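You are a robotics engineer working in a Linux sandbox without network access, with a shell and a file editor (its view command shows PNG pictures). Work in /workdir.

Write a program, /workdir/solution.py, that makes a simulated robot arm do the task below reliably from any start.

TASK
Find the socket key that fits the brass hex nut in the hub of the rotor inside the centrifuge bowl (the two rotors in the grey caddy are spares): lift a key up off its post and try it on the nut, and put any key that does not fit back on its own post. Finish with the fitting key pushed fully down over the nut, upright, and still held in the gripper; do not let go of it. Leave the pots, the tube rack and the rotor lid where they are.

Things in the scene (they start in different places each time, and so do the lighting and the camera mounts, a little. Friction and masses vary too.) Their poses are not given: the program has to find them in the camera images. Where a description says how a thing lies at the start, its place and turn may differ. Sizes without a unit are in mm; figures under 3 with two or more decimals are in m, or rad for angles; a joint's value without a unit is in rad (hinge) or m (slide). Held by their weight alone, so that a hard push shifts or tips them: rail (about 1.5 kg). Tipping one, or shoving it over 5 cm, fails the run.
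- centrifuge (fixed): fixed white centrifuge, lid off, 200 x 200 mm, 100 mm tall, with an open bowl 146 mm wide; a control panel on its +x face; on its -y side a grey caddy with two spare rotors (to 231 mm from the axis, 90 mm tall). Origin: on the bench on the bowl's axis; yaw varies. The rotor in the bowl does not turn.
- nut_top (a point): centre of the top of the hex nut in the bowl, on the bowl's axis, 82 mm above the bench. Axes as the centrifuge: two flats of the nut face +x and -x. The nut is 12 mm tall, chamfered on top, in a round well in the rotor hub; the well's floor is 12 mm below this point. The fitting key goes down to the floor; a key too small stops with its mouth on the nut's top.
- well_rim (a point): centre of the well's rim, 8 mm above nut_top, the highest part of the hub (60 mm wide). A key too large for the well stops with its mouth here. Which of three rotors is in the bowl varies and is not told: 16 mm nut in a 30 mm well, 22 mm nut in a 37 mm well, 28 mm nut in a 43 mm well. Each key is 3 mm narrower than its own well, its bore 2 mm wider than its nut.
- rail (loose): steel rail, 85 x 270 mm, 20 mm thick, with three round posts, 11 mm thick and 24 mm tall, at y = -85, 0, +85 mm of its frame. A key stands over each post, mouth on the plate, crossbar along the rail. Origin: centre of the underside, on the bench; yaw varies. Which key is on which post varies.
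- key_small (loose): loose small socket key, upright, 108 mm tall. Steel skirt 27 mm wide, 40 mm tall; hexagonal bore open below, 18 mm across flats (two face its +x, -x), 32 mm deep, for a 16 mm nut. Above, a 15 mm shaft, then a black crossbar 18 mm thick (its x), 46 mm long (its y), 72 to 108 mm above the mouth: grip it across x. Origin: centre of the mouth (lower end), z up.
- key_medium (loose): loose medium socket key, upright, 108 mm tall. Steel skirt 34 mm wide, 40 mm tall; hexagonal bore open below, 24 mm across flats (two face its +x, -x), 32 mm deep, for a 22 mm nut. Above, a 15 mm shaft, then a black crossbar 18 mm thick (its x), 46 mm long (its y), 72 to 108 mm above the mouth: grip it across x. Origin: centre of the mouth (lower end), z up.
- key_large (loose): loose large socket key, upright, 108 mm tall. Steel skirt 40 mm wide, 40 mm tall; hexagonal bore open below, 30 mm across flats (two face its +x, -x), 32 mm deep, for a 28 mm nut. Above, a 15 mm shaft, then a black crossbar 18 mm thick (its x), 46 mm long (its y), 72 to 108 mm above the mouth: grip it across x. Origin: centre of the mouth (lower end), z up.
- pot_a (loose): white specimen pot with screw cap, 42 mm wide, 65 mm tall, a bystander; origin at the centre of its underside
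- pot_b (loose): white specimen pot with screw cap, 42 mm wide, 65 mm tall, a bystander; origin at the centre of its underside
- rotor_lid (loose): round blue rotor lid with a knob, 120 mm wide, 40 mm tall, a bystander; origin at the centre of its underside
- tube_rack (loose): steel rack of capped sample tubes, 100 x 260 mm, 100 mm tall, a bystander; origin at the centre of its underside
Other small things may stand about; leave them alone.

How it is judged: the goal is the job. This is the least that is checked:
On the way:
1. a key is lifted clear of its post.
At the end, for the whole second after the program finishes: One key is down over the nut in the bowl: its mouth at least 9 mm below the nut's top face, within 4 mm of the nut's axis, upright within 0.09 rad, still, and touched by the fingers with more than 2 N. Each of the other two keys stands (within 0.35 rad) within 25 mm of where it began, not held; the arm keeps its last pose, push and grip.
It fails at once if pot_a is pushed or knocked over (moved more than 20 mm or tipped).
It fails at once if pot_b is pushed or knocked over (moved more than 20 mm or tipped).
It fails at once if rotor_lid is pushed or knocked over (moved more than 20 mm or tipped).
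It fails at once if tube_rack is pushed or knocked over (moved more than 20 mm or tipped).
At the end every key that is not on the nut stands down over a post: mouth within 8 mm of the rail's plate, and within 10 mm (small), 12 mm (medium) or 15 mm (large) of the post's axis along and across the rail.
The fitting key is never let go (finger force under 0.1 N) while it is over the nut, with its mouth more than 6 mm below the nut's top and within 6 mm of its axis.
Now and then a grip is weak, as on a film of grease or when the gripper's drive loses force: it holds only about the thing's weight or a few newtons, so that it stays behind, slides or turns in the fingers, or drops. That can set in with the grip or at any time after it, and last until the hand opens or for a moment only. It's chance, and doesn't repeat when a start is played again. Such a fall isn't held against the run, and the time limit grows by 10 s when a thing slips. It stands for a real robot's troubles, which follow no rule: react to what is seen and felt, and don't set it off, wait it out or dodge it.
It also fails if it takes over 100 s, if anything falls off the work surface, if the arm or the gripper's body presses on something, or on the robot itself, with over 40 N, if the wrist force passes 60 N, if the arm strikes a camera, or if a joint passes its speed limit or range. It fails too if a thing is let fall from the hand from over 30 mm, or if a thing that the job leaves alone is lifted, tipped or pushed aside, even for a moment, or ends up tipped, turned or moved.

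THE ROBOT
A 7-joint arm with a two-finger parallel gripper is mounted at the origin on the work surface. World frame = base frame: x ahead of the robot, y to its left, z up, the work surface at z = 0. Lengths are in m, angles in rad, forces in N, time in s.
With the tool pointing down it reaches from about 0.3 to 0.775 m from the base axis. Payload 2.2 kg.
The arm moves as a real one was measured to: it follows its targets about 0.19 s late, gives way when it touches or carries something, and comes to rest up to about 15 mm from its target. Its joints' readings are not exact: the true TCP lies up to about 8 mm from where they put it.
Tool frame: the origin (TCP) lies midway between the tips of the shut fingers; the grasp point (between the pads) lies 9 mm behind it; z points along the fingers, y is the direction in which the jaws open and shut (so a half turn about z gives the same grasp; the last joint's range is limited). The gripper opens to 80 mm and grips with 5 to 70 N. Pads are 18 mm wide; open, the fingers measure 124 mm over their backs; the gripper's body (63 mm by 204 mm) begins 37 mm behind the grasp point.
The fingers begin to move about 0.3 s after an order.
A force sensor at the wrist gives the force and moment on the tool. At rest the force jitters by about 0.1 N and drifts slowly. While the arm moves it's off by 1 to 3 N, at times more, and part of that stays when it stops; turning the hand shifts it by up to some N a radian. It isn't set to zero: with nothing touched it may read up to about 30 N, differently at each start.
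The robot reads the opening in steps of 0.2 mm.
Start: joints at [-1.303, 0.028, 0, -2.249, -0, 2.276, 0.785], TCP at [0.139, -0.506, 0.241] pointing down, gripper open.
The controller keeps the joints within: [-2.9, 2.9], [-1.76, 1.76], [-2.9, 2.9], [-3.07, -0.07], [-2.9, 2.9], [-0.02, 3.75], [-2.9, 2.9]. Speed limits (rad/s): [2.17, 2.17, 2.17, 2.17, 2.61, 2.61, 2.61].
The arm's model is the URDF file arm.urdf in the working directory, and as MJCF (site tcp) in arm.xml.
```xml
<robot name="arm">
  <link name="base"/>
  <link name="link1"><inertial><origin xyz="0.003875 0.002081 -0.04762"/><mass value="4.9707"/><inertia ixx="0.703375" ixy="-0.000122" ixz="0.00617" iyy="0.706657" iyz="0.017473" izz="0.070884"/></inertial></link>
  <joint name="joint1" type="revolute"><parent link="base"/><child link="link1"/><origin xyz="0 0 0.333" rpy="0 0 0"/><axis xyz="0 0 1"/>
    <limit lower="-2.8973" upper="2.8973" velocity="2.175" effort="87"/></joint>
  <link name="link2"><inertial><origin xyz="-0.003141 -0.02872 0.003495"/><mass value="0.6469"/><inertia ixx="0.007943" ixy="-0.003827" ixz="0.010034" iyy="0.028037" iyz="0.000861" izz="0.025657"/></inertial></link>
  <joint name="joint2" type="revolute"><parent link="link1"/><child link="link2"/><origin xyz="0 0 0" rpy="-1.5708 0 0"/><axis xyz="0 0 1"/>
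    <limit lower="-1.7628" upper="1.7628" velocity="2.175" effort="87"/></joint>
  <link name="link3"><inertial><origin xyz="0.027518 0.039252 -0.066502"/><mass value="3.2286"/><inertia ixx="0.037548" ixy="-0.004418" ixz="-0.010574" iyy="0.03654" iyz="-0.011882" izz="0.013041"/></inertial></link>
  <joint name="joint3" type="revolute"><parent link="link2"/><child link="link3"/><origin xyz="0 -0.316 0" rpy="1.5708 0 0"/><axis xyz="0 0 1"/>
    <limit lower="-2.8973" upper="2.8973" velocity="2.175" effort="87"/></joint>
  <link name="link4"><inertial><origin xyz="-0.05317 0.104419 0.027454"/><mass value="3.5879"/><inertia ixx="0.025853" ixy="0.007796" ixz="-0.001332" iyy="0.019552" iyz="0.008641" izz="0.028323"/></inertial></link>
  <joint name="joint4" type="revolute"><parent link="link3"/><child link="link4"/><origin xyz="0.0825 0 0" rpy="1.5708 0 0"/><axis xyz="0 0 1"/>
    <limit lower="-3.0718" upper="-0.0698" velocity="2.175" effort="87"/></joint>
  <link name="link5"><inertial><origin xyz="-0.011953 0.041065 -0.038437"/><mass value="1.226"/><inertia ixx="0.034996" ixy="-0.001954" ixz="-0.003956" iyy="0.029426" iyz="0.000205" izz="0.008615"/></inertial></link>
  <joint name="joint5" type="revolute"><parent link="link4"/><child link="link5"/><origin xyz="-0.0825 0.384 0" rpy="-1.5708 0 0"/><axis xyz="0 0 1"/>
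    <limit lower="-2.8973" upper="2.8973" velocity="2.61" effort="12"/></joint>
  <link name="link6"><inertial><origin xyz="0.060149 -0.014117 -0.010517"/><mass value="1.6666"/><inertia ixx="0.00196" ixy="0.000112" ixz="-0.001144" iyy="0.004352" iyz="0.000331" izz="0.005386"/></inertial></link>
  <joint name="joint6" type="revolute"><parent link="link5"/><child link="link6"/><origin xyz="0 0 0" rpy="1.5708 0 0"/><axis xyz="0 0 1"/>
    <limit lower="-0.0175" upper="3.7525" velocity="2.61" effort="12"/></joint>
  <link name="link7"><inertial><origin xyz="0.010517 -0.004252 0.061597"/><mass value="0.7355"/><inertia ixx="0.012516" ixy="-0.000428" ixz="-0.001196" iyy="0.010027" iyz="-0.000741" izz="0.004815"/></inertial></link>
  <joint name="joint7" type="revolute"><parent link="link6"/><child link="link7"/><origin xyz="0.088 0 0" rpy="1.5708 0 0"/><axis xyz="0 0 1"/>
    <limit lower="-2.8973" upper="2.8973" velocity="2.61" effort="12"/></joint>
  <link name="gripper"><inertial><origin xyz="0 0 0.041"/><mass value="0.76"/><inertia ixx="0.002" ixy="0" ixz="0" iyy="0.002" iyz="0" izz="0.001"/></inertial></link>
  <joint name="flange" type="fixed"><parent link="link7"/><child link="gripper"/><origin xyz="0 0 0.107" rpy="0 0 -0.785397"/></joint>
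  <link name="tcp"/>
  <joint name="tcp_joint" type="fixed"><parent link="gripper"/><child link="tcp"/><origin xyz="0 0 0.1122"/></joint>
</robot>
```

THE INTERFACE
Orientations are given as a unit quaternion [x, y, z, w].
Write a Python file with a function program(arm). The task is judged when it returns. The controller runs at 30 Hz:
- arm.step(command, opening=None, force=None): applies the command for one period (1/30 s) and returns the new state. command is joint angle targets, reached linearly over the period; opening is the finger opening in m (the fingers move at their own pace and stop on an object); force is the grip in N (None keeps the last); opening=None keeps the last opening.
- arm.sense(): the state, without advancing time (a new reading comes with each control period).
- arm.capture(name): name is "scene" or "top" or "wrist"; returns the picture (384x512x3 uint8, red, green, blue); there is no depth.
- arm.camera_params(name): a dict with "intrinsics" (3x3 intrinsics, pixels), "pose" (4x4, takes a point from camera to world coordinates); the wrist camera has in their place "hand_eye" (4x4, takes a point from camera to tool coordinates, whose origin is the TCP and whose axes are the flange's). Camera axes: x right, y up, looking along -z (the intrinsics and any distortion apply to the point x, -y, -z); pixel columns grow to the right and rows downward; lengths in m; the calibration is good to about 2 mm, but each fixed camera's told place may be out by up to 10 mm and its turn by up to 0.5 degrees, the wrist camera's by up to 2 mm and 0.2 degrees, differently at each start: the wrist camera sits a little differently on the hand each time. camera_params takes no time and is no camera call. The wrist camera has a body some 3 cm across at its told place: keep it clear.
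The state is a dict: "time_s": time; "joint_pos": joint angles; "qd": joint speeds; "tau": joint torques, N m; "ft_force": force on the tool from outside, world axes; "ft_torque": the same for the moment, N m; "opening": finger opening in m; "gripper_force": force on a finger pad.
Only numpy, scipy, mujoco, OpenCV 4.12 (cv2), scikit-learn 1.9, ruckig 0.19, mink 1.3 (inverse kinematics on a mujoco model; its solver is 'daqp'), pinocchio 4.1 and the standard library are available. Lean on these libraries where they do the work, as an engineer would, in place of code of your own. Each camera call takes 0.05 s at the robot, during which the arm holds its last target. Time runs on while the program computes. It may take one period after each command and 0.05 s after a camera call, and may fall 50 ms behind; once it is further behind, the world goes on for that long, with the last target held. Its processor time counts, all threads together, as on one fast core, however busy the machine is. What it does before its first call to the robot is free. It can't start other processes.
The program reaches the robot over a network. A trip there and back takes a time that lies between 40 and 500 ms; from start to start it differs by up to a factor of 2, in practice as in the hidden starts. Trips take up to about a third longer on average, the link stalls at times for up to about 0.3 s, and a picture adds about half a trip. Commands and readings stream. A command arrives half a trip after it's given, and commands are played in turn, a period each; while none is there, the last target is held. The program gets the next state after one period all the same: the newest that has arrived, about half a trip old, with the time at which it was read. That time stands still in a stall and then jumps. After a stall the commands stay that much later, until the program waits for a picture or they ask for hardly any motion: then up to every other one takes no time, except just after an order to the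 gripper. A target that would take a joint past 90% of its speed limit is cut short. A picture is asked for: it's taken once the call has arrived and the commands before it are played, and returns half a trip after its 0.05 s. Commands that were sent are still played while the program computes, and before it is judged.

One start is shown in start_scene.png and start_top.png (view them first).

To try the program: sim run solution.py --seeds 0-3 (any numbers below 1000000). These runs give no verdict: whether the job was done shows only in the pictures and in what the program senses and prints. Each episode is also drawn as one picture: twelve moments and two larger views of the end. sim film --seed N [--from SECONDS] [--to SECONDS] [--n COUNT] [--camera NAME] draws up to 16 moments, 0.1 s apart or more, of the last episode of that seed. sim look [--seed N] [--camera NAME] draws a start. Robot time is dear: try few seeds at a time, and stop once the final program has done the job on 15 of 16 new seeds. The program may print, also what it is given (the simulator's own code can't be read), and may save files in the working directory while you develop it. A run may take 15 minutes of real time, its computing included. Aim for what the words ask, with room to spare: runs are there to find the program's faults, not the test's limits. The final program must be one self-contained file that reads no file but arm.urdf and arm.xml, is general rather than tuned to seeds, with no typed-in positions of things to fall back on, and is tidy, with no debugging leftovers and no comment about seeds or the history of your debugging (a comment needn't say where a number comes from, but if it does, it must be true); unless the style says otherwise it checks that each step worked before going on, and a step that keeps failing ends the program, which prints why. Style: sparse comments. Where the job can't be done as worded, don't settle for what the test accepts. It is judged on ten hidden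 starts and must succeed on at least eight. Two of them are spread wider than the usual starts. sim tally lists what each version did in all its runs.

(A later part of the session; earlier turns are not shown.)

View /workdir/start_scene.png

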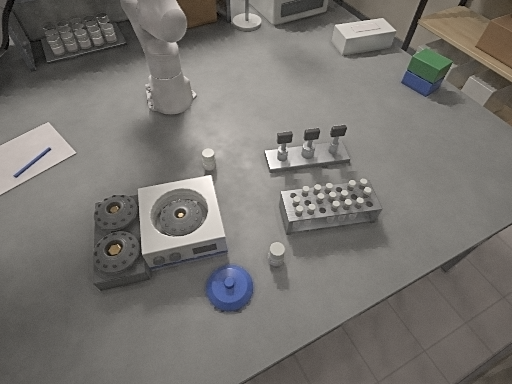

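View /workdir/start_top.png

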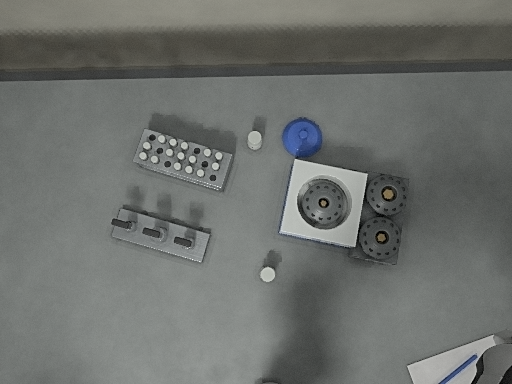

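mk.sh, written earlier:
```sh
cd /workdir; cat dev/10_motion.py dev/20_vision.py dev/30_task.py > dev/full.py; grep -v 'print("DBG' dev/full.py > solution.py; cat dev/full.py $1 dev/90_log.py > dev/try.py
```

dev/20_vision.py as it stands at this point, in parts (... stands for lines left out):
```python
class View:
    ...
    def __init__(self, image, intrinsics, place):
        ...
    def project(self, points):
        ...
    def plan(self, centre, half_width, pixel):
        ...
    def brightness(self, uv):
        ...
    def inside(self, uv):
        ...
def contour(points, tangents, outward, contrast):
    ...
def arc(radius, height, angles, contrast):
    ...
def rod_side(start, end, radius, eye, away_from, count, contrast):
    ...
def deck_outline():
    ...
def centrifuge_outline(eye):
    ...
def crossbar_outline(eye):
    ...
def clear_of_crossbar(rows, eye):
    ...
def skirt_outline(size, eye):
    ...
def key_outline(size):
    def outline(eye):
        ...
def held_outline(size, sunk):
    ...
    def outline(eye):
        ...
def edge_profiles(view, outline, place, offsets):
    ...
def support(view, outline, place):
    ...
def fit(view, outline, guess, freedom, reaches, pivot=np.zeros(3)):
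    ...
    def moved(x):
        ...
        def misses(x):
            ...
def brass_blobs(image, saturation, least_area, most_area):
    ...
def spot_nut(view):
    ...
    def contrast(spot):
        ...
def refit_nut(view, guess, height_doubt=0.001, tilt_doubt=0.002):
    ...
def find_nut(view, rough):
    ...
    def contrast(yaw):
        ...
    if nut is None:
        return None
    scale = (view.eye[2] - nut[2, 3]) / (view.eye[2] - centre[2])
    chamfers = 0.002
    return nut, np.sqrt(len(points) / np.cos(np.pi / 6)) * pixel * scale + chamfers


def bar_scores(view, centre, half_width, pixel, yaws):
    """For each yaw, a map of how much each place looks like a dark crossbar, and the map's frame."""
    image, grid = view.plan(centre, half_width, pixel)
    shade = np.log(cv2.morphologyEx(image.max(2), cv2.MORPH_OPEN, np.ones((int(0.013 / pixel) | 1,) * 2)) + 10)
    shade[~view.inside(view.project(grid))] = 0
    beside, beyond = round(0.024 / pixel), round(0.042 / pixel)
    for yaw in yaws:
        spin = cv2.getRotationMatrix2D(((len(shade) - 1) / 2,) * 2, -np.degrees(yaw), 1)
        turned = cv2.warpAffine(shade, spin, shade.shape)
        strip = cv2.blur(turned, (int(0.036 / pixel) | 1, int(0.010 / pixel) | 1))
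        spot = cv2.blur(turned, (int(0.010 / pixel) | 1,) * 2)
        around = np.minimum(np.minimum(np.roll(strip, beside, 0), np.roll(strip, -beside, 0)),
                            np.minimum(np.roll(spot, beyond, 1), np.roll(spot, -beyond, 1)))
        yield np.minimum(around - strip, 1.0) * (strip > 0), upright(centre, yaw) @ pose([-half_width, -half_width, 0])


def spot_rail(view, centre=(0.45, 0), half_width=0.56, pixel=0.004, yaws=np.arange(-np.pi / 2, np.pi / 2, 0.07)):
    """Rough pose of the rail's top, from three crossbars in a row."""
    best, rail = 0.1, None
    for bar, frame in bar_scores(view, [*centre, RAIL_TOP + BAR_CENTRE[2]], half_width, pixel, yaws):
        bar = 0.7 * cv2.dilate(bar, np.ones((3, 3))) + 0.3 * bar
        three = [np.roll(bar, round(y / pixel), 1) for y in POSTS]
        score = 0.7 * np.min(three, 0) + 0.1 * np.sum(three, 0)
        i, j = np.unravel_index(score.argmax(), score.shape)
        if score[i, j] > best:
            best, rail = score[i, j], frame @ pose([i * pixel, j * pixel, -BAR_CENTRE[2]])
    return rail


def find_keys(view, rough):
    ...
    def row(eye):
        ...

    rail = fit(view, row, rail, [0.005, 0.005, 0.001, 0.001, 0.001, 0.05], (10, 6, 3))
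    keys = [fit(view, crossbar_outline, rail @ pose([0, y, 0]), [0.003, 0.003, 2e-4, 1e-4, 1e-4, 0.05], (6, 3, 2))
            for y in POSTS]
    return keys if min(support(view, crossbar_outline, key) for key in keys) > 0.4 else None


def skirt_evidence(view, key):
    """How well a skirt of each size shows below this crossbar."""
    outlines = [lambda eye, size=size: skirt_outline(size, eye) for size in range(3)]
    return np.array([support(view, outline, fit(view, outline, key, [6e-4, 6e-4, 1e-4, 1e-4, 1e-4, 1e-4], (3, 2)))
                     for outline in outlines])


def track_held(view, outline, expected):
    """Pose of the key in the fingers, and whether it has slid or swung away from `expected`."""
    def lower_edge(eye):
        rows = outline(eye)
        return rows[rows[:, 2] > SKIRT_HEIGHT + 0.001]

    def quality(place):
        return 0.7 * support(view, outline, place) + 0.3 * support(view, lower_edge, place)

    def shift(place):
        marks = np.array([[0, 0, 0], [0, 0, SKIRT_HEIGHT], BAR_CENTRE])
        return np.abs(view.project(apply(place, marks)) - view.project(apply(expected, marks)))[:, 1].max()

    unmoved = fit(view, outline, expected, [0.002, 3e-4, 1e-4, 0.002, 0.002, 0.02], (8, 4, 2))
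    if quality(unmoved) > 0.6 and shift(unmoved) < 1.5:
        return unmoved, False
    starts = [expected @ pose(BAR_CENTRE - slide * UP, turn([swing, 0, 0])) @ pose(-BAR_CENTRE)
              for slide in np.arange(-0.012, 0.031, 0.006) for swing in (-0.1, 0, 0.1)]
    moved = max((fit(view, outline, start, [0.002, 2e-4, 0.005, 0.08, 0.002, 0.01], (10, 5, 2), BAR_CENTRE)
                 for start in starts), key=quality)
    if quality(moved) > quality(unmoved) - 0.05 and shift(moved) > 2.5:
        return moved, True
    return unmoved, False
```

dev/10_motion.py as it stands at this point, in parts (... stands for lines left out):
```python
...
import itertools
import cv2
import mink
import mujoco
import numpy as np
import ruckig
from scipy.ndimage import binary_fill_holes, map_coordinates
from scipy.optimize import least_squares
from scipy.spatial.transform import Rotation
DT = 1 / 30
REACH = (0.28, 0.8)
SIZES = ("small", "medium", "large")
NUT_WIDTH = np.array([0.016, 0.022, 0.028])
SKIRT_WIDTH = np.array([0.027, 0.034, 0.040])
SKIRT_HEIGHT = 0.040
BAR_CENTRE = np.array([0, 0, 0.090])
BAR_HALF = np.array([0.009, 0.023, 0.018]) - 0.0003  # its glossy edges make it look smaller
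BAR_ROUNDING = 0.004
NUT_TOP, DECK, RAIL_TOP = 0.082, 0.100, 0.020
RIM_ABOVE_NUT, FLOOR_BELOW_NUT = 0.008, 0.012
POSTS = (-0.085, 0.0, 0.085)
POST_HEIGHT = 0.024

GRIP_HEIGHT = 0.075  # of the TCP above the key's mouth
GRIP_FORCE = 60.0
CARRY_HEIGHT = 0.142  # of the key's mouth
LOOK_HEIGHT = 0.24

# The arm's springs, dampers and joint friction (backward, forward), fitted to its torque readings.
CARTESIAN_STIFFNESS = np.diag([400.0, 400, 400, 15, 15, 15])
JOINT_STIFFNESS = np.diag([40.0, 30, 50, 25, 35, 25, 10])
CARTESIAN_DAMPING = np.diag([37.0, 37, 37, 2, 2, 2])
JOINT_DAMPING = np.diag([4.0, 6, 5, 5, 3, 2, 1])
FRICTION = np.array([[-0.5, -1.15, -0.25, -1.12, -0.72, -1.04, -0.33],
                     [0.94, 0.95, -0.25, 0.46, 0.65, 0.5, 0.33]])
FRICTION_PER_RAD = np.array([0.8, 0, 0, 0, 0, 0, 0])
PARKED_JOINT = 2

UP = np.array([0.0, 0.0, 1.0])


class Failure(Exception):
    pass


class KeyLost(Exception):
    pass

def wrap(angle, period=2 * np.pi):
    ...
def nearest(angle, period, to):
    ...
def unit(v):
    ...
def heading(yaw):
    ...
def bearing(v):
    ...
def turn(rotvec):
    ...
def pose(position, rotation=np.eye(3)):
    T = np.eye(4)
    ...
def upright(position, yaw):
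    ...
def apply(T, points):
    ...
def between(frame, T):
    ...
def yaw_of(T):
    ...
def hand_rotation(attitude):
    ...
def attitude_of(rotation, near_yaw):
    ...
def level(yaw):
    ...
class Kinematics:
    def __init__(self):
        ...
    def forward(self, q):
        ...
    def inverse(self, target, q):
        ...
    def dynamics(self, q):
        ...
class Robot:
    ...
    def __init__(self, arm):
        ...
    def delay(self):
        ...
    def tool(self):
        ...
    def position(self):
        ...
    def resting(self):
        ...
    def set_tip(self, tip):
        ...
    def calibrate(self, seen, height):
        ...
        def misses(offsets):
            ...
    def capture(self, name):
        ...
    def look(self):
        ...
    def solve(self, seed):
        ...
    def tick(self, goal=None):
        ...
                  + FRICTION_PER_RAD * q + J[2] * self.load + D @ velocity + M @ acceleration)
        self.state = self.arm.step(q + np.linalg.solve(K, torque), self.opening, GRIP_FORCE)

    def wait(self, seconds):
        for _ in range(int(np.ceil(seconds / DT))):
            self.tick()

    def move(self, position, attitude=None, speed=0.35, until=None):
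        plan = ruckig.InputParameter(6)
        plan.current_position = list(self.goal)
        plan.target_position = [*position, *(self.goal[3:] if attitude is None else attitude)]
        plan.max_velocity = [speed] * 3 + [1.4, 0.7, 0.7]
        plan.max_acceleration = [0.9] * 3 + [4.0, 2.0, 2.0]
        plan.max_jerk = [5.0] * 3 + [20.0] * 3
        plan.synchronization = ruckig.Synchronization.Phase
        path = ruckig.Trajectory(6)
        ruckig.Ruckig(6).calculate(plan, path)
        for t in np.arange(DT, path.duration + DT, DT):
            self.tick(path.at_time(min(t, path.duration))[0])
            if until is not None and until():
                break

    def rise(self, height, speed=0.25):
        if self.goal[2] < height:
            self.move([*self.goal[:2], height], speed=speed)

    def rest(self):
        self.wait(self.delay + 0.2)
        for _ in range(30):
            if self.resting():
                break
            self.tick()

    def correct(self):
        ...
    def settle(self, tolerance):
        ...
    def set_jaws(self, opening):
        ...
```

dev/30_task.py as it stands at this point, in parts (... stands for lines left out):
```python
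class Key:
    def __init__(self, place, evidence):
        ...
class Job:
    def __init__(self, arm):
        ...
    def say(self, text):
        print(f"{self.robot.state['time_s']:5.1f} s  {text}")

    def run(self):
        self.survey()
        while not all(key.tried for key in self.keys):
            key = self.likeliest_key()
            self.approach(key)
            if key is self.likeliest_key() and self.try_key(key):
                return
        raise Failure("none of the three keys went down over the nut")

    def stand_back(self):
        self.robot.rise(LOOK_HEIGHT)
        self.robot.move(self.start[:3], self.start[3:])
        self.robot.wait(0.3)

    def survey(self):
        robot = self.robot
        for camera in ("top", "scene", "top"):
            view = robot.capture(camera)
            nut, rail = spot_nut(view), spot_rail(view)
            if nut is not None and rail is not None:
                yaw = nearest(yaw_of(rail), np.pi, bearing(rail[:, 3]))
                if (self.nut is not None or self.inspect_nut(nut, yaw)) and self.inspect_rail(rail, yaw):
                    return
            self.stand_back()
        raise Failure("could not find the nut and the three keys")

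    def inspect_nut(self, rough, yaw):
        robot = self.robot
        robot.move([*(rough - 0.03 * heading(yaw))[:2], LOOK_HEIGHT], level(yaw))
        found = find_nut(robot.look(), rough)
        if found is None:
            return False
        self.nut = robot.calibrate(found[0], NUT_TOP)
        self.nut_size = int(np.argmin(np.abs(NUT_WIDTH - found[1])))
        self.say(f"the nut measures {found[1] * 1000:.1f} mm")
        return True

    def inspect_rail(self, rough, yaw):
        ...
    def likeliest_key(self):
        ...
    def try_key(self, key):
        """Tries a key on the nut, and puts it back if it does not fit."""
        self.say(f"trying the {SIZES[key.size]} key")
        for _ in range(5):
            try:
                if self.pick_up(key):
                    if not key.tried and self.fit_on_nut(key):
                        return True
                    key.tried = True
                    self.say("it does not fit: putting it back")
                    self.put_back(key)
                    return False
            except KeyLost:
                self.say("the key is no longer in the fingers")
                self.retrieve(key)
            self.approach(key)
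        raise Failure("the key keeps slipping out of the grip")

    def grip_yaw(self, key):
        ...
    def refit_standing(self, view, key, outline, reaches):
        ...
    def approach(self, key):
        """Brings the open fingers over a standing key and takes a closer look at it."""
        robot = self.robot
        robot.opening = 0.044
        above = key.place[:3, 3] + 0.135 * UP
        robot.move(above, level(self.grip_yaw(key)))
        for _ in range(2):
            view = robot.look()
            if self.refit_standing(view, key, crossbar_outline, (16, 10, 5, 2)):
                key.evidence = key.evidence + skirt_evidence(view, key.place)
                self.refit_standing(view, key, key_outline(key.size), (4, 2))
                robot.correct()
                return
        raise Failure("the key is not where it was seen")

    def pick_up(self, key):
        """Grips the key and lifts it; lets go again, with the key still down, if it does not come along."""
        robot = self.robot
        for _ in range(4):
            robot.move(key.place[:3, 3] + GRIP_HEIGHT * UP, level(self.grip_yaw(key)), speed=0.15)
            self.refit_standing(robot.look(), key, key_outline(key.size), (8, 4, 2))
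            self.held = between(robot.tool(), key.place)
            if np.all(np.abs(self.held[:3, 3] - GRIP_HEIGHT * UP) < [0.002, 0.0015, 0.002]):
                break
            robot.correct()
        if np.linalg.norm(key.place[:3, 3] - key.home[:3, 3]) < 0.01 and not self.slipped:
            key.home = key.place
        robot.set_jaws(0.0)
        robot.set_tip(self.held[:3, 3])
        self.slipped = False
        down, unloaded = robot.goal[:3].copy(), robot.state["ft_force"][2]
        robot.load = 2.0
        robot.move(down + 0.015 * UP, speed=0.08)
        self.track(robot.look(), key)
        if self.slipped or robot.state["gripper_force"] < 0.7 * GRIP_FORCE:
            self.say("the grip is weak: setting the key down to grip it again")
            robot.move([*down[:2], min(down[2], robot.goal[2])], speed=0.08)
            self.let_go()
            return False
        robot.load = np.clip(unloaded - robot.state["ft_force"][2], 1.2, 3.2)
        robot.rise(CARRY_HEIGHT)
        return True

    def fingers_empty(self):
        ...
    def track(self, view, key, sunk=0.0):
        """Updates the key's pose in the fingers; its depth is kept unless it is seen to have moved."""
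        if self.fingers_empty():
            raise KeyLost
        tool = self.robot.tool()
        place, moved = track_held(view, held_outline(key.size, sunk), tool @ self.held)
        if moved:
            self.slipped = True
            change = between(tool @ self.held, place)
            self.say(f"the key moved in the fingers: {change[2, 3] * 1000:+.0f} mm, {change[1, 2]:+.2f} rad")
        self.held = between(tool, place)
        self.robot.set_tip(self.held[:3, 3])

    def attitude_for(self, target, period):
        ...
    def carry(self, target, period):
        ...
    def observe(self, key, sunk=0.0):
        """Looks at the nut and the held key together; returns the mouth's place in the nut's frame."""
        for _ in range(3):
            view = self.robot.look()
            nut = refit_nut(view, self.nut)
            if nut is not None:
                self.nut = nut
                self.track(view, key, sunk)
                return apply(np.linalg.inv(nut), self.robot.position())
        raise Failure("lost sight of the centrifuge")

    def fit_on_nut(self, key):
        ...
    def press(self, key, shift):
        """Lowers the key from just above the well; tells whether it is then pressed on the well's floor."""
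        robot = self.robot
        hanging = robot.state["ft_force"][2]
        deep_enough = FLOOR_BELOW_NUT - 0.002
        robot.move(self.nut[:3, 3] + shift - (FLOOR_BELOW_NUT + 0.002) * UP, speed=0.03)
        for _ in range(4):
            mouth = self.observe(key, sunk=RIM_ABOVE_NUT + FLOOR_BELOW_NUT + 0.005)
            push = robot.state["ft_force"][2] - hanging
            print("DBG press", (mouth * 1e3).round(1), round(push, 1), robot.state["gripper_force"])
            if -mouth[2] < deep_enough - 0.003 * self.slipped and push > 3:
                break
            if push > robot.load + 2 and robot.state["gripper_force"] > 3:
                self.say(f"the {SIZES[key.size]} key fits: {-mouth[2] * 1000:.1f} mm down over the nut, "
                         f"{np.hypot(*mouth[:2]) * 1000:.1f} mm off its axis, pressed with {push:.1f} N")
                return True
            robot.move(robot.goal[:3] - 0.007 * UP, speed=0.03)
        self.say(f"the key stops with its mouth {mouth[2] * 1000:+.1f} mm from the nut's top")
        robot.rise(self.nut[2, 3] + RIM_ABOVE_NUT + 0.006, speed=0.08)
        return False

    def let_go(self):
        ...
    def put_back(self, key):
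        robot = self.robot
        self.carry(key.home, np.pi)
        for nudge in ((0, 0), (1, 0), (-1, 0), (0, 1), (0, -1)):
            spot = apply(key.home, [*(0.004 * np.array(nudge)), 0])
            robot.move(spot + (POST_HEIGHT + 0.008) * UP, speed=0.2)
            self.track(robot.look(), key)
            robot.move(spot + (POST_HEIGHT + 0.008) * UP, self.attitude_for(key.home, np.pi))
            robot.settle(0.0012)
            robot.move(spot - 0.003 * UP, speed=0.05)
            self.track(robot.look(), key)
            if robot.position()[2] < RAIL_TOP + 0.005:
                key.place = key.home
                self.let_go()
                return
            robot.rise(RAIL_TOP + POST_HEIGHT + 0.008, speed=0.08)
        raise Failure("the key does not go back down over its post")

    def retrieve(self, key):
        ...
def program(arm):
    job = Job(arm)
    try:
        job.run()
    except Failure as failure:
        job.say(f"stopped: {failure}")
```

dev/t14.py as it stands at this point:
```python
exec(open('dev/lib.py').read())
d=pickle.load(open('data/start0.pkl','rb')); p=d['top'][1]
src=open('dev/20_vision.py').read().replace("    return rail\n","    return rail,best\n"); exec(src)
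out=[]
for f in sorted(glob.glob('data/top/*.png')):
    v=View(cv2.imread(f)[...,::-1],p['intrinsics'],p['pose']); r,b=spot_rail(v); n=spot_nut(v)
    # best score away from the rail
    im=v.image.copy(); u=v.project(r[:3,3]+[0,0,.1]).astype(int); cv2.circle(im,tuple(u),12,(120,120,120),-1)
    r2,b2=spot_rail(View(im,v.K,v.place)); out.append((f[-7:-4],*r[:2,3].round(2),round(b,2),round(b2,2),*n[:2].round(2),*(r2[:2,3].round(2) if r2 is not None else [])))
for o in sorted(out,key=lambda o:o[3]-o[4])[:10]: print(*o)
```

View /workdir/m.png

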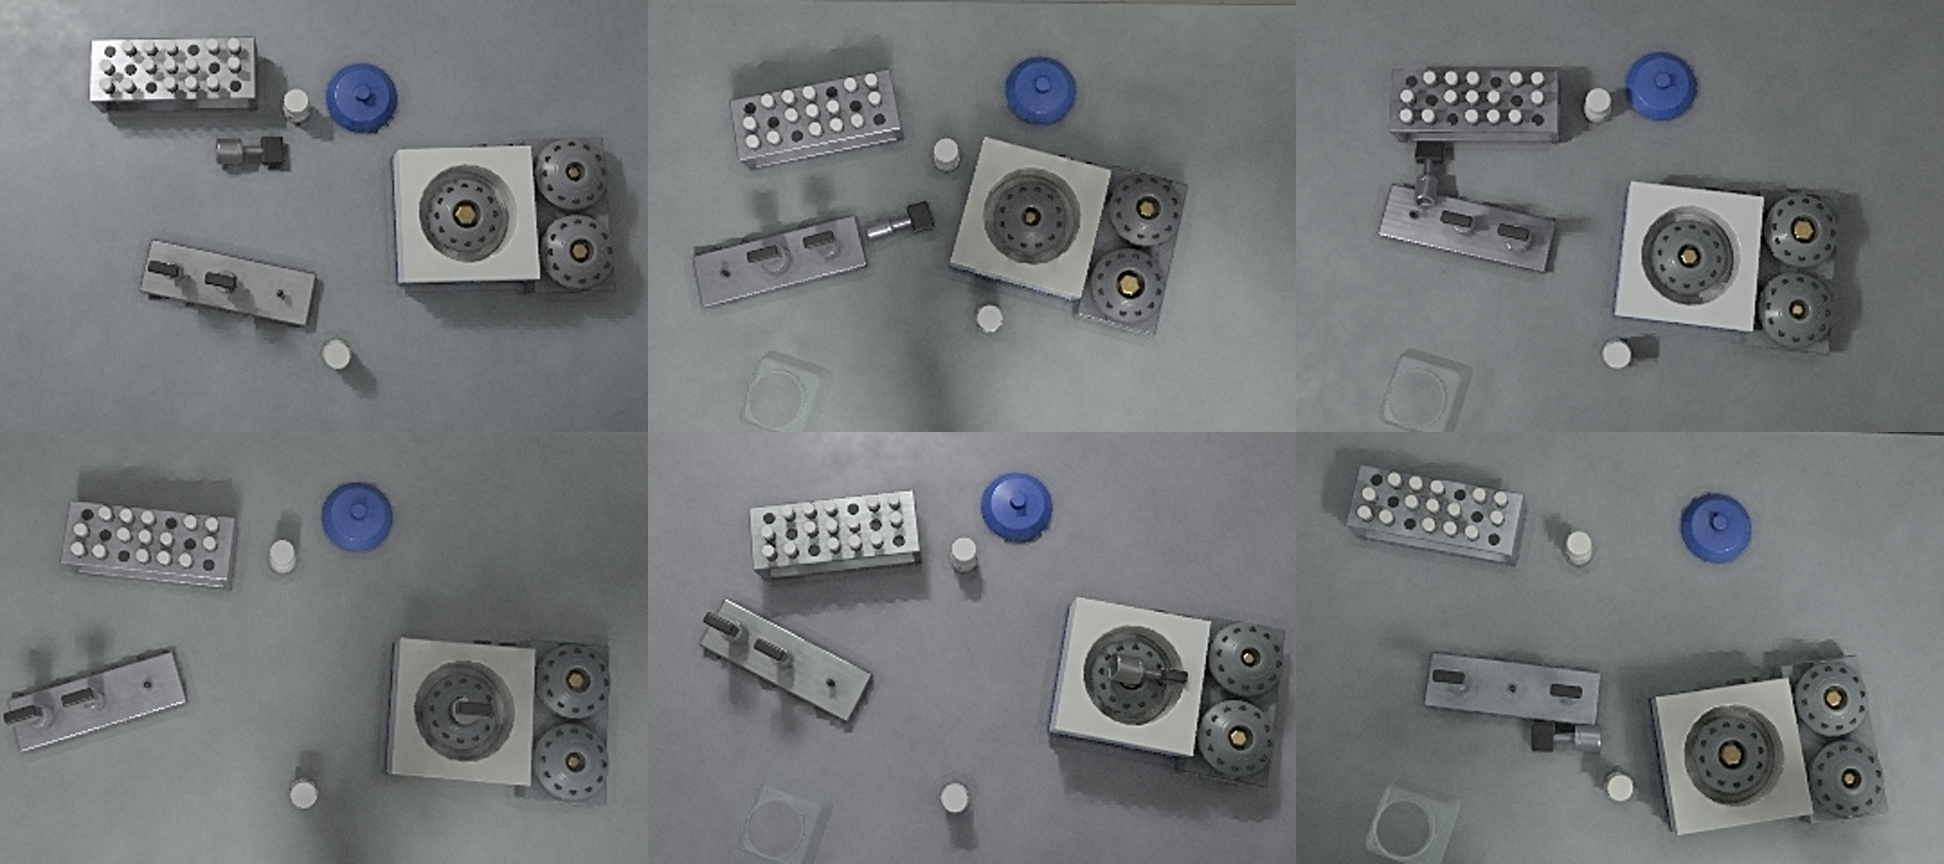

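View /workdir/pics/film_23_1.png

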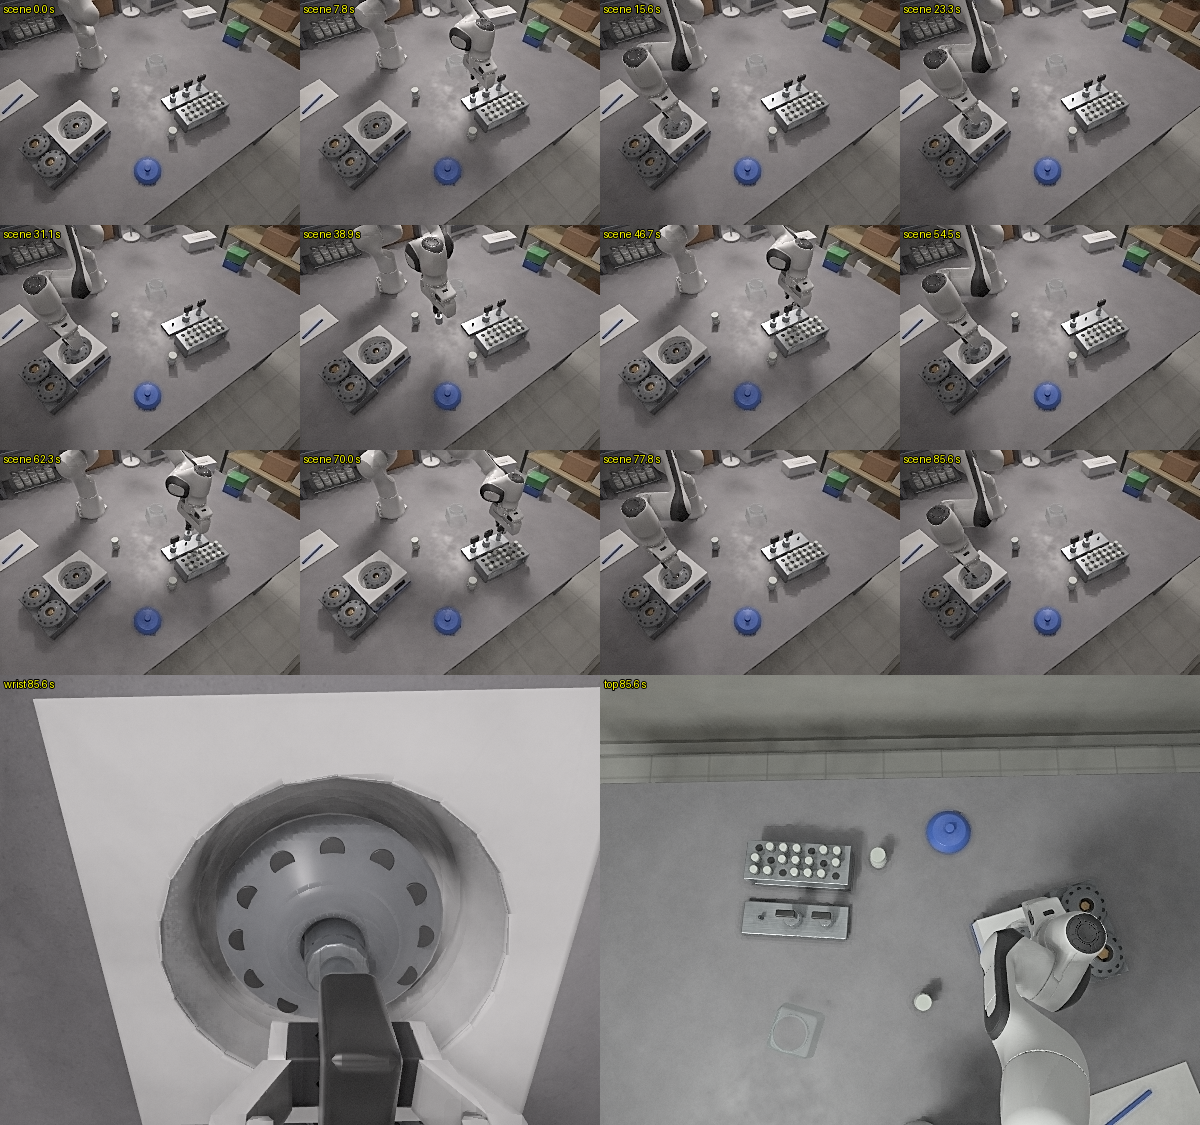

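```bash
cd /workdir; python - <<'E'
s=open('/workdir/dev/20_vision.py').read()
s=s.replace("    shade = np.log(cv2.morphologyEx(image.max(2), cv2.MORPH_OPEN, np.ones((int(0.013 / pixel) | 1,) * 2)) + 10)\n","    shade = np.log(image.max(2) + 10)\n")
s=s.replace("def bar_scores(view, centre, half_width, pixel, yaws):","def bar_scores(view, centre, half_width, pixel, yaws, keep_out):")
s=s.replace("    beside, beyond =","    for place, radius in keep_out:\n        shade[np.linalg.norm(grid[..., :2] - place[:2], axis=-1) < radius] = 0\n    beside, beyond =")
s=s.replace('''def spot_rail(view, centre=(0.45, 0), half_width=0.56, pixel=0.004, yaws=np.arange(-np.pi / 2, np.pi / 2, 0.07)):''','''def spot_rail(view, centre, half_width, pixel, yaws, keep_out=()):''')
s=s.replace("half_width, pixel, yaws):\n        bar = 0.7","half_width, pixel, yaws, keep_out):\n        bar = 0.7")
s=s.replace('''def skirt_evidence''','''def find_standing_key(view, size, around, heights, keep_out):
    """Pose of a key that stands near `around` on one of the given levels."""
    outline, found = key_outline(size), []
    for height in heights:
        centre = [*around[:2], height + BAR_CENTRE[2]]
        bar, frame = max(bar_scores(view, centre, 0.11, 0.002, ANY_YAW, keep_out), key=lambda pair: pair[0].max())
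        i, j = np.unravel_index(bar.argmax(), bar.shape)
        guess = frame @ pose([i * 0.002, j * 0.002, -BAR_CENTRE[2]])
        guess = fit(view, crossbar_outline, guess, [0.005, 0.005, 1e-4, 1e-4, 1e-4, 0.15], (14, 8, 4, 2))
        found.append(fit(view, outline, guess, [0.002, 0.002, 1e-4, 0.01, 0.01, 0.05], (4, 2), BAR_CENTRE))
    best = max(found, key=lambda place: support(view, outline, place))
    return best if support(view, outline, best) > 0.6 else None


def skirt_evidence''')
s=s.replace('''        return moved, True
    return unmoved, False''','''        return moved, True
    if quality(unmoved) < 0.3:
        raise Failure("something is between the fingers, but it does not look like an upright key")
    return unmoved, False''').replace("if quality(moved) > quality(unmoved) - 0.05 and","if quality(moved) > max(quality(unmoved) - 0.05, 0.4) and")
open('/workdir/dev/20_vision.py','w').write(s)
s=open('/workdir/dev/10_motion.py').read()
s=s.replace("UP = np.array([0.0, 0.0, 1.0])\n","UP = np.array([0.0, 0.0, 1.0])\nANY_YAW = np.arange(-np.pi / 2, np.pi / 2, 0.07)\nNUDGES = np.array([(0, 0, 0), (1, 0, 0), (-1, 0, 0), (0, 1, 0), (0, -1, 0)])\n")
s=s.replace("LOOK_HEIGHT = 0.24\n","LOOK_HEIGHT = 0.24  # of the TCP\nHOVER = RIM_ABOVE_NUT + 0.007  # of the key's mouth above the nut\nJAWS_OPEN = 0.044\n")
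s=s.replace(", speed=0.35, until=None):",", speed=0.35):").replace('''            if until is not None and until():
                break
''','')
s=s.replace('''    def rest(self):''','''    def lean(self, load):
        """Eases the upward force that the arm adds to its springs to a new value."""
        for self.load in np.linspace(self.load, load, 12):
            self.tick()

    def rest(self):''').replace('''        for self.load in np.linspace(self.load, load, 12):
            self.tick()''','''        for value in np.linspace(self.load, load, 12):
            self.load = value
            self.tick()''')
open('/workdir/dev/10_motion.py','w').write(s)
E
cat > dev/30_task.py <<'E'
class Key:
    def __init__(self, place, evidence):
        self.place = place
        self.home = None
        self.evidence = evidence
        self.size = None
        self.misfit = False


class Job:
    def __init__(self, arm):
        self.robot = Robot(arm)
        self.start = self.robot.goal.copy()
        self.nut = None
        self.wanted_size = None
        self.keys = []
        self.held = None  # pose of the gripped key in the tool frame
        self.slipped = False

    def say(self, text):
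        print(f"{self.robot.state['time_s']:5.1f} s  {text}")

    def run(self):
        self.survey()
        while not all(key.misfit for key in self.keys):
            key = self.likeliest_key()
            self.approach(key)
            # The closer look may change which key seems the right one.
            if key is self.likeliest_key() and self.try_key(key):
                return
        raise Failure("none of the three keys went down over the nut")

    def survey(self):
        robot = self.robot
        for attempt, camera in enumerate(("top", "scene", "top", "scene")):
            view = robot.capture(camera)
            nut = spot_nut(view) if self.nut is None else self.nut[:3, 3]
            rail = None if nut is None else spot_rail(view, (0.45, 0), 0.56, 0.004, ANY_YAW, [(nut, 0.115)])
            if rail is not None:
                yaw = nearest(yaw_of(rail), np.pi, bearing(rail[:, 3]))
                aside = -0.015 * attempt * heading(yaw)  # a new viewpoint escapes glare
                if self.nut is None:
                    self.inspect_nut(nut, yaw, aside)
                if self.nut is not None and self.inspect_rail(rail, yaw, aside):
                    return
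            robot.move(self.start[:3], self.start[3:])
            robot.wait(0.3)
        raise Failure("could not find the nut and the three keys")

    def inspect_nut(self, rough, yaw, aside):
        robot = self.robot
        robot.move([*(rough - 0.03 * heading(yaw) + aside)[:2], LOOK_HEIGHT], level(yaw))
        found = find_nut(robot.look(), rough)
        if found is not None:
            self.nut = robot.calibrate(found[0], NUT_TOP)
            self.wanted_size = int(np.argmin(np.abs(NUT_WIDTH - found[1])))
            self.say(f"the nut measures {found[1] * 1000:.1f} mm")

    def inspect_rail(self, rough, yaw, aside):
        self.robot.move([*(rough[:3, 3] + 0.02 * heading(yaw) + aside)[:2], LOOK_HEIGHT], level(yaw))
        view = self.robot.look()
        for place in find_keys(view, rough) or []:
            self.keys.append(Key(upright([*place[:2, 3], RAIL_TOP], yaw_of(place)), skirt_evidence(view, place)))
        return bool(self.keys)

    def likeliest_key(self):
        sizes = max(itertools.permutations(range(3)),
                    key=lambda sizes: sum(key.evidence[size] for key, size in zip(self.keys, sizes)))
        for key, size in zip(self.keys, sizes):
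            key.size = size
        print("DBG", sizes, [key.evidence.round(2).tolist() for key in self.keys])
        return min((key for key in self.keys if not key.misfit), key=lambda key: abs(key.size - self.wanted_size))

    def try_key(self, key):
        """Tries a key on the nut, and puts it back if it does not fit."""
        self.say(f"trying the {SIZES[key.size]} key")
        for _ in range(5):
            try:
                if self.pick_up(key):
                    if not key.misfit and self.fit_on_nut(key):
                        return True
                    key.misfit = True
                    self.say("it does not fit: putting it back")
                    self.put_back(key)
                    return False
            except KeyLost:
                self.say("the key is no longer in the fingers")
                self.find_again(key)
            self.approach(key)
        raise Failure("the key keeps slipping out of the grip")

    def grip_attitude(self, key):
        return level(nearest(yaw_of(key.place) + np.pi / 2, np.pi, bearing(key.place[:, 3]) + np.pi / 4))

    def refit_standing(self, view, key, outline, reaches):
        place = fit(view, outline, key.place, [0.004, 0.004, 1e-4, 0.001, 0.001, 0.05], reaches)
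        print("DBG stand", round(support(view, outline, place), 2), (between(key.place, place)[:2, 3] * 1e3).round(1))
        if support(view, outline, place) < 0.35:
            return False
        key.place = upright([*place[:2, 3], key.place[2, 3]], yaw_of(place))
        return True

    def approach(self, key):
        """Brings the open fingers over a standing key and takes a closer look at it."""
        robot = self.robot
        robot.opening = JAWS_OPEN
        for _ in range(2):
            robot.move(key.place[:3, 3] + 0.135 * UP, self.grip_attitude(key))
            view = robot.look()
            if self.refit_standing(view, key, crossbar_outline, (16, 10, 5, 2)):
                key.evidence = key.evidence + skirt_evidence(view, key.place)
                self.refit_standing(view, key, key_outline(key.size), (4, 2))
                robot.correct()
                return
            self.find_again(key)
        raise Failure("cannot make out the key from close by")

    def pick_up(self, key):
        """Grips the key and lifts it; if the grip proves weak, sets it down again and returns False."""
        robot = self.robot
        for _ in range(4):
            robot.move(key.place[:3, 3] + GRIP_HEIGHT * UP, self.grip_attitude(key), speed=0.15)
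            self.refit_standing(robot.look(), key, key_outline(key.size), (8, 4, 2))
            self.held = between(robot.tool(), key.place)
            miss = np.abs(self.held[:3, 3] - GRIP_HEIGHT * UP)
            if np.all(miss < [0.002, 0.0015, 0.002]):
                break
            robot.correct()
        if miss.max() > 0.005:
            raise Failure("the fingers do not get down beside the crossbar")
        if key.home is None:
            key.home = key.place
        unloaded = robot.state["ft_force"][2]
        robot.set_jaws(0.0)
        robot.set_tip(self.held[:3, 3])
        self.slipped = False

        robot.load = 2.0
        robot.move(robot.goal[:3] + 0.015 * UP, speed=0.08)
        if not self.grip_holds(key):
            robot.move(key.place[:3, 3], speed=0.08)
            self.let_go()
            return False
        robot.load = np.clip(unloaded - robot.state["ft_force"][2], 1.2, 3.2)
        robot.rise(CARRY_HEIGHT)
        if key.place[2, 3] == RAIL_TOP and not self.grip_holds(key):
            self.put_back(key)
            return False
        return True

    def grip_holds(self, key):
        self.track(self.robot.look(), key)
        holds = not self.slipped and self.robot.state["gripper_force"] > 0.7 * GRIP_FORCE
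        if not holds:
            self.say("the grip is weak: setting the key down to grip it again")
        return holds

    def check_fingers(self):
        if self.robot.state["opening"] < 0.012:
            raise KeyLost

    def track(self, view, key, sunk=0.0):
        self.check_fingers()
        tool = self.robot.tool()
        place, moved = track_held(view, held_outline(key.size, sunk), tool @ self.held)
        if moved:
            self.slipped = True
            change = between(tool @ self.held, place)
            self.say(f"the key moved in the fingers: {change[2, 3] * 1000:+.0f} mm, {change[1, 2]:+.2f} rad")
        self.held = between(tool, place)
        self.robot.set_tip(self.held[:3, 3])

    def attitude_for(self, target, period):
        """The hand's attitude, close to its present one, that lines the held key up with the target."""
        goal = self.robot.goal
        yaw = nearest(yaw_of(target), period, yaw_of(hand_rotation(goal[3:]) @ self.held[:3, :3]))
        return attitude_of(turn(yaw * UP) @ self.held[:3, :3].T, goal[3])

    def carry(self, target, period):
        self.robot.rise(CARRY_HEIGHT)
        self.robot.move([*target[:2, 3], CARRY_HEIGHT], self.attitude_for(target, period))
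        self.check_fingers()

    def observe(self, key, sunk=0.0):
        """Looks at the centrifuge and the held key together; returns the mouth's place from the nut."""
        for _ in range(3):
            view = self.robot.look()
            nut = refit_nut(view, self.nut)
            if nut is not None:
                self.nut = nut
                self.track(view, key, sunk)
                return self.robot.position() - nut[:3, 3]
        raise Failure("lost sight of the centrifuge")

    def fit_on_nut(self, key):
        robot = self.robot
        self.carry(self.nut, np.pi / 3)
        for nudge in NUDGES if key.size == self.wanted_size else NUDGES[:2]:
            shift = hand_rotation(level(robot.goal[3])) @ nudge * 0.002
            self.line_up(key, shift)
            depth = self.press(key, shift)
            if depth > FLOOR_BELOW_NUT / 2:
                return True
            self.say(f"the key stops with its mouth {-depth * 1000:+.1f} mm from the nut's top")
            robot.rise(self.nut[2, 3] + HOVER, speed=0.08)
        too_large = depth < -RIM_ABOVE_NUT / 2
        self.wanted_size = key.size + (-1 if too_large else 1)
        return False

    def line_up(self, key, shift):
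        robot = self.robot
        for _ in range(5):
            robot.move(self.nut[:3, 3] + shift + HOVER * UP, self.attitude_for(self.nut, np.pi / 3), speed=0.15)
            miss = self.observe(key) - shift
            print("DBG miss", (miss * 1e3).round(1), (self.held[:3, 3] * 1e3).round(1), self.held[:2, 2].round(3))
            slid_into_well = miss[2] < RIM_ABOVE_NUT - 0.004
            if np.hypot(*miss[:2]) < 0.0006 or slid_into_well:
                return
            if miss[2] > RIM_ABOVE_NUT + 0.001:
                robot.correct()

    def press(self, key, shift):
        """Lowers the key, and presses it home if it goes over the nut; returns how deep it got."""
        robot = self.robot
        hanging, weight = robot.state["ft_force"][2], robot.load
        sunk = RIM_ABOVE_NUT + FLOOR_BELOW_NUT + 0.005
        robot.move(self.nut[:3, 3] + shift - (FLOOR_BELOW_NUT + 0.001) * UP, speed=0.03)
        mouth = self.observe(key, sunk)
        print("DBG press", (mouth * 1e3).round(1), round(robot.state["ft_force"][2] - hanging, 1), robot.state["gripper_force"])
        if -mouth[2] <= FLOOR_BELOW_NUT / 2:
            return -mouth[2]
        for force in (5.0, 8.0, 11.0):
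            robot.lean(-force)
            mouth = self.observe(key, sunk)
            push = robot.state["ft_force"][2] - hanging - weight
            print("DBG press", (mouth * 1e3).round(1), round(push, 1), robot.state["gripper_force"])
            doubt = 0.004 if self.slipped else 0.002
            if -mouth[2] > FLOOR_BELOW_NUT - doubt and push > 1.5 and robot.state["gripper_force"] > 2.5:
                self.say(f"the {SIZES[key.size]} key fits: {-mouth[2] * 1000:.1f} mm down over the nut, "
                         f"{np.hypot(*mouth[:2]) * 1000:.1f} mm off its axis, pressed with {push:.1f} N")
                return -mouth[2]
        raise Failure(f"the key is {-mouth[2] * 1000:.1f} mm down over the nut but not firmly pressed home")

    def let_go(self):
        robot = self.robot
        robot.load = 0.0
        robot.set_jaws(JAWS_OPEN)
        robot.set_tip(np.zeros(3))
        robot.rise(robot.goal[2] + 0.06)

    def put_back(self, key):
        robot = self.robot
        self.carry(key.home, np.pi)
        for nudge in NUDGES:
            spot = apply(key.home, 0.004 * nudge)
            above = spot + (POST_HEIGHT + 0.008) * UP
            robot.move(above, speed=0.2)
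            self.track(robot.look(), key)
            robot.move(above, self.attitude_for(key.home, np.pi))
            robot.settle(0.0012)
            robot.move(spot - 0.003 * UP, speed=0.05)
            self.track(robot.look(), key)
            if robot.position()[2] < RAIL_TOP + 0.005:
                key.place = key.home
                self.let_go()
                return
            robot.rise(above[2], speed=0.08)
        raise Failure("the key does not go back down over its post")

    def find_again(self, key):
        """Looks for a key that was lost, at its post and on the centrifuge."""
        robot = self.robot
        robot.load, robot.opening = 0.0, JAWS_OPEN
        robot.set_tip(np.zeros(3))
        post = key.place if key.home is None else key.home
        on_centrifuge = (NUT_TOP - FLOOR_BELOW_NUT, NUT_TOP, NUT_TOP + RIM_ABOVE_NUT, DECK)
        sites = [(post[:3, 3], (RAIL_TOP, 0.0)), (self.nut[:3, 3], on_centrifuge)]
        others = [(other.place[:3, 3], 0.028) for other in self.keys if other is not key]
        for around, heights in sorted(sites, key=lambda site: np.linalg.norm(site[0] - robot.goal[:3])):
            robot.rise(max(heights) + 0.17)
            robot.move([*around[:2], max(heights) + 0.17], level(robot.goal[3]))
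            place = find_standing_key(robot.look(), key.size, around, heights, others)
            if place is not None:
                key.place = upright([*place[:2, 3], min(heights, key=lambda h: abs(h - place[2, 3]))], yaw_of(place))
                self.say(f"it stands {key.place[2, 3] * 1000:.0f} mm above the bench")
                return
        raise Failure("the key is not standing at its post or on the centrifuge; it may have fallen over")


def program(arm):
    job = Job(arm)
    try:
        job.run()
    except Failure as failure:
        job.say(f"stopped: {failure}")
E
python - <<'E'
s=open('/workdir/dev/30_task.py').read()
# stay above anything standing on the centrifuge while searching
s=s.replace('''            robot.rise(max(heights) + 0.17)
            robot.move([*around[:2], max(heights) + 0.17], level(robot.goal[3]))''','''            robot.rise(LOOK_HEIGHT)
            robot.move([*around[:2], LOOK_HEIGHT + min(heights) / 2], level(robot.goal[3]))''')
open('/workdir/dev/30_task.py','w').write(s)
E
sed -i 's/r,b=spot_rail(v); n=spot_nut(v)/n=spot_nut(v); A=((.45,0),.56,.004,ANY_YAW,[(n,.115)]); r,b=spot_rail(v,*A)/; s/spot_rail(View(im,v.K,v.place))/spot_rail(View(im,v.K,v.place),*A)/' dev/t14.py; python dev/t14.py
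cat > dev/inj_slip.py <<'E'

# development fault injection: the fingers open a little, briefly, at a chosen stage
def _loosen(r,n,at=0):
    tk=r.tick; c=[0]
    def tick(*a):
        c[0]+=1
        if c[0]==at+1: r.opening=.021
        if c[0]==at+1+n: r.opening=0.
        tk(*a)
    r.tick=tick
_done=[]
_lu=Job.line_up; _gh=Job.grip_holds; _pr=Job.press
def _mode(self): return MODES[int(round(self.start[0]*0))+0] if len(MODES)==1 else None
def _lu2(self,key,shift):
    if MODE=='offset' and not _done:
        _done.append(1); _lu(self,key,shift); return
    _lu(self,key,shift)
    if MODE in('hover','hoverlong') and not _done:
        _done.append(1); _loosen(self.robot,3 if MODE=='hover' else 14); self.robot.wait(1.2); _lu(self,key,shift)
def _gh2(self,key):
    ok=_gh(self,key)
    if MODE=='rise' and not _done: _done.append(1); _loosen(self.robot,12)
    return ok
Job.line_up=_lu2; Job.grip_holds=_gh2
E
for m in rise hover hoverlong; do (cat dev/inj_slip.py; echo "MODE='$m'") > dev/inj.py; sh dev/mk.sh dev/inj.py; echo "#### $m"; sim run dev/try.py --seeds 5,9; done
```

```text
158 0.82 0.36 0.21 0.18 0.67 -0.16 0.6 0.18
107 0.52 0.32 0.26 0.22 0.59 -0.25 0.75 0.27
100 0.56 0.25 0.21 0.15 0.46 -0.22 0.76 0.26
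133 0.52 0.09 0.35 0.2 0.47 -0.2 0.64 0.24
139 0.46 0.33 0.35 0.2 0.52 -0.26 0.76 0.3
113 0.57 0.19 0.33 0.18 0.51 -0.22 0.65 0.19
142 0.5 0.17 0.37 0.2 0.52 -0.23 0.75 0.25
135 0.49 0.19 0.35 0.17 0.61 -0.17 0.73 0.27
136 0.55 0.2 0.4 0.21 0.5 -0.13 0.75 0.1
130 0.53 0.19 0.44 0.24 0.6 -0.24 0.71 0.3
#### rise
seed 5: ran (17.64 s, 0.53 s of it while the program computed)
  peaks (forces smoothed over 0.04 s; joint_speed as a share of its limit): {'wrist_N': 2.9, 'joint_speed': 0.49}
  printed:
      2.7 s  the nut measures 22.3 mm
    DBG (2, 0, 1) [[0.27, 0.47, 0.54], [0.73, 0.37, 0.23], [0.83, 0.94, 0.63]]
    DBG stand 0.96 [-5.3 -0.2]
    DBG stand 0.69 [ 0.1 -0.2]
    DBG (2, 0, 1) [[0.27, 0.47, 0.54], [0.73, 0.37, 0.23], [1.13, 1.41, 0.86]]
      7.4 s  trying the medium key
    DBG stand 0.79 [ 0.4 -0.3]
     12.3 s  the key is no longer in the fingers
     16.1 s  stopped: the key is not standing at its post or on the centrifuge; it may have fallen over
    data/run_699341.pkl
seed 9: ran (17.5 s, 0.62 s of it while the program computed)
  peaks (forces smoothed over 0.04 s; joint_speed as a share of its limit): {'wrist_N': 2.54, 'joint_speed': 0.49}
  printed:
      2.6 s  the nut measures 15.9 mm
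    DBG (2, 1, 0) [[0.2, 0.35, 0.46], [0.56, 0.61, 0.26], [0.74, 0.24, 0.17]]
    DBG stand 0.92 [-3.4 -1.3]
    DBG stand 0.65 [ 0.1 -0.1]
    DBG (2, 1, 0) [[0.2, 0.35, 0.46], [0.56, 0.61, 0.26], [1.13, 0.46, 0.27]]
      7.3 s  trying the small key
    DBG stand 0.69 [ 0.4 -0.2]
     12.1 s  the key is no longer in the fingers
     16.0 s  stopped: the key is not standing at its post or on the centrifuge; it may have fallen over
    data/run_789151.pkl
seed 5 drawn, picture: /workdir/pics/film_31_5.png
seed 9 drawn, picture: /workdir/pics/film_31_9.png
2 run
#### hover
seed 5: ran (24.16 s, 1.0 s of it while the program computed)
  peaks (forces smoothed over 0.04 s; joint_speed as a share of its limit): {'wrist_N': 6.0, 'joint_speed': 0.49}
  printed:
      2.7 s  the nut measures 22.3 mm
    DBG (2, 0, 1) [[0.28, 0.47, 0.53], [0.73, 0.36, 0.22], [0.84, 0.94, 0.43]]
    DBG stand 0.96 [-5.3 -0.1]
    DBG stand 0.7 [ 0.1 -0.2]
    DBG (2, 0, 1) [[0.28, 0.47, 0.53], [0.73, 0.36, 0.22], [1.12, 1.41, 0.65]]
      7.3 s  trying the medium key
    DBG stand 0.8 [ 0.4 -0.3]
    DBG miss [ 2.3 -2.7 14.9] [ 0.2 -0.6 75.4] [0.004 0.   ]
    DBG miss [ 0.4  0.6 15.7] [ 0.2 -0.6 75.4] [0.004 0.   ]
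    DBG miss [ 0.1  0.7 15.2] [ 0.2 -0.6 75.4] [0.004 0.001]
    DBG miss [ 0.   0.1 15.3] [ 0.2 -0.6 75.4] [0.004 0.001]
     20.0 s  the key moved in the fingers: -28 mm, +0.07 rad
    DBG miss [  0.7  -6.  -11.5] [ -5.6  -0.8 103.5] [0.072 0.001]
    DBG press [  0.8  -2.3 -11.9] 0.4 59.95928599499166
    DBG press [  0.8  -2.2 -11.9] 5.2 59.968580016866326
     22.7 s  the medium key fits: 11.9 mm down over the nut, 2.3 mm off its axis, pressed with 5.2 N
    data/run_422886.pkl
seed 9: ran (21.89 s, 0.89 s of it while the program computed)
  peaks (forces smoothed over 0.04 s; joint_speed as a share of its limit): {'wrist_N': 4.12, 'joint_speed': 0.49}
  printed:
      2.6 s  the nut measures 15.9 mm
    DBG (2, 1, 0) [[0.18, 0.31, 0.45], [0.56, 0.63, 0.27], [0.73, 0.25, 0.17]]
    DBG stand 0.94 [-3.4 -1.3]
    DBG stand 0.66 [ 0.1 -0.1]
    DBG (2, 1, 0) [[0.18, 0.31, 0.45], [0.56, 0.63, 0.27], [1.13, 0.47, 0.27]]
      7.2 s  trying the small key
    DBG stand 0.68 [ 0.4 -0.2]
    DBG miss [ 0.8 -0.5 14.5] [ 0.3 -0.2 75.3] [ 0.    -0.001]
    DBG miss [ 0.2 -0.3 15.4] [ 0.3 -0.2 75.3] [-0.    -0.001]
     18.0 s  the key moved in the fingers: -25 mm, +0.05 rad
    DBG miss [ 1.3 -4.6 -9.4] [ -4.2   0.7 100.6] [ 0.049 -0.001]
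    DBG press [  1.6  -2.3 -11.2] 0.2 59.9981689453125
    DBG press [  1.6  -2.3 -11.9] 2.9 60.01319468021393
     20.5 s  the small key fits: 11.9 mm down over the nut, 2.8 mm off its axis, pressed with 2.9 N
    data/run_662360.pkl
seed 5 drawn, picture: /workdir/pics/film_33_5.png
seed 9 drawn, picture: /workdir/pics/film_33_9.png
2 run
#### hoverlong
seed 5: ran (24.02 s, 0.88 s of it while the program computed)
  peaks (forces smoothed over 0.04 s; joint_speed as a share of its limit): {'wrist_N': 7.52, 'joint_speed': 0.49}
  printed:
      2.7 s  the nut measures 22.3 mm
    DBG (2, 0, 1) [[0.27, 0.47, 0.54], [0.73, 0.37, 0.23], [0.83, 0.94, 0.63]]
    DBG stand 0.96 [-5.3 -0.1]
    DBG stand 0.7 [ 0.1 -0.2]
    DBG (2, 0, 1) [[0.27, 0.47, 0.54], [0.73, 0.37, 0.23], [1.14, 1.42, 0.87]]
      7.3 s  trying the medium key
    DBG stand 0.8 [ 0.4 -0.2]
    DBG miss [ 2.3 -2.7 14.7] [ 0.2 -0.6 75.4] [0.004 0.   ]
    DBG miss [ 0.4  0.5 15.5] [ 0.2 -0.6 75.4] [0.004 0.   ]
    DBG miss [ 0.1  0.6 15.1] [ 0.2 -0.6 75.4] [0.004 0.001]
    DBG miss [ 0.1  0.3 15.1] [ 0.2 -0.6 75.4] [0.004 0.001]
     20.0 s  the key moved in the fingers: -27 mm, +0.07 rad
    DBG miss [  0.7  -6.  -11.2] [ -5.9  -0.3 102.1] [0.073 0.001]
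    DBG press [  1.1  -3.4 -11.1] 2.0 59.985782112926245
    DBG press [  1.1  -3.4 -11.2] 5.5 59.98439766350202
     22.6 s  the medium key fits: 11.2 mm down over the nut, 3.5 mm off its axis, pressed with 5.5 N
    data/run_340981.pkl
seed 9: ran (22.97 s, 0.92 s of it while the program computed)
  peaks (forces smoothed over 0.04 s; joint_speed as a share of its limit): {'wrist_N': 6.1, 'joint_speed': 0.49}
  printed:
      2.6 s  the nut measures 15.9 mm
    DBG (2, 1, 0) [[0.18, 0.32, 0.45], [0.57, 0.62, 0.27], [0.73, 0.24, 0.18]]
    DBG stand 0.95 [-3.3 -1.3]
    DBG stand 0.68 [ 0.1 -0.1]
    DBG (2, 1, 0) [[0.18, 0.32, 0.45], [0.57, 0.62, 0.27], [1.16, 0.47, 0.29]]
      7.2 s  trying the small key
    DBG stand 0.69 [ 0.4 -0.2]
    DBG miss [ 0.9 -0.6 14.8] [ 0.3 -0.2 75.3] [ 0.    -0.001]
    DBG miss [ 0.1 -0.3 15.7] [ 0.3 -0.2 75.4] [-0.    -0.001]
     18.0 s  the key moved in the fingers: -31 mm, +0.06 rad
    DBG miss [  3.   -6.1 -12.8] [ -5.2   0.7 106.2] [ 0.063 -0.001]
    DBG press [  1.5  -2.1 -11.9] -1.7 60.004853904247284
    DBG press [  1.2  -1.7 -12.3] 1.0 60.045723617076874
    DBG press [  1.2  -1.6 -12.3] 3.7 60.05907906974663
     21.6 s  the small key fits: 12.3 mm down over the nut, 2.0 mm off its axis, pressed with 3.7 N
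    data/run_251388.pkl
seed 5 drawn, picture: /workdir/pics/film_35_5.png
seed 9 drawn, picture: /workdir/pics/film_35_9.png
2 run
```

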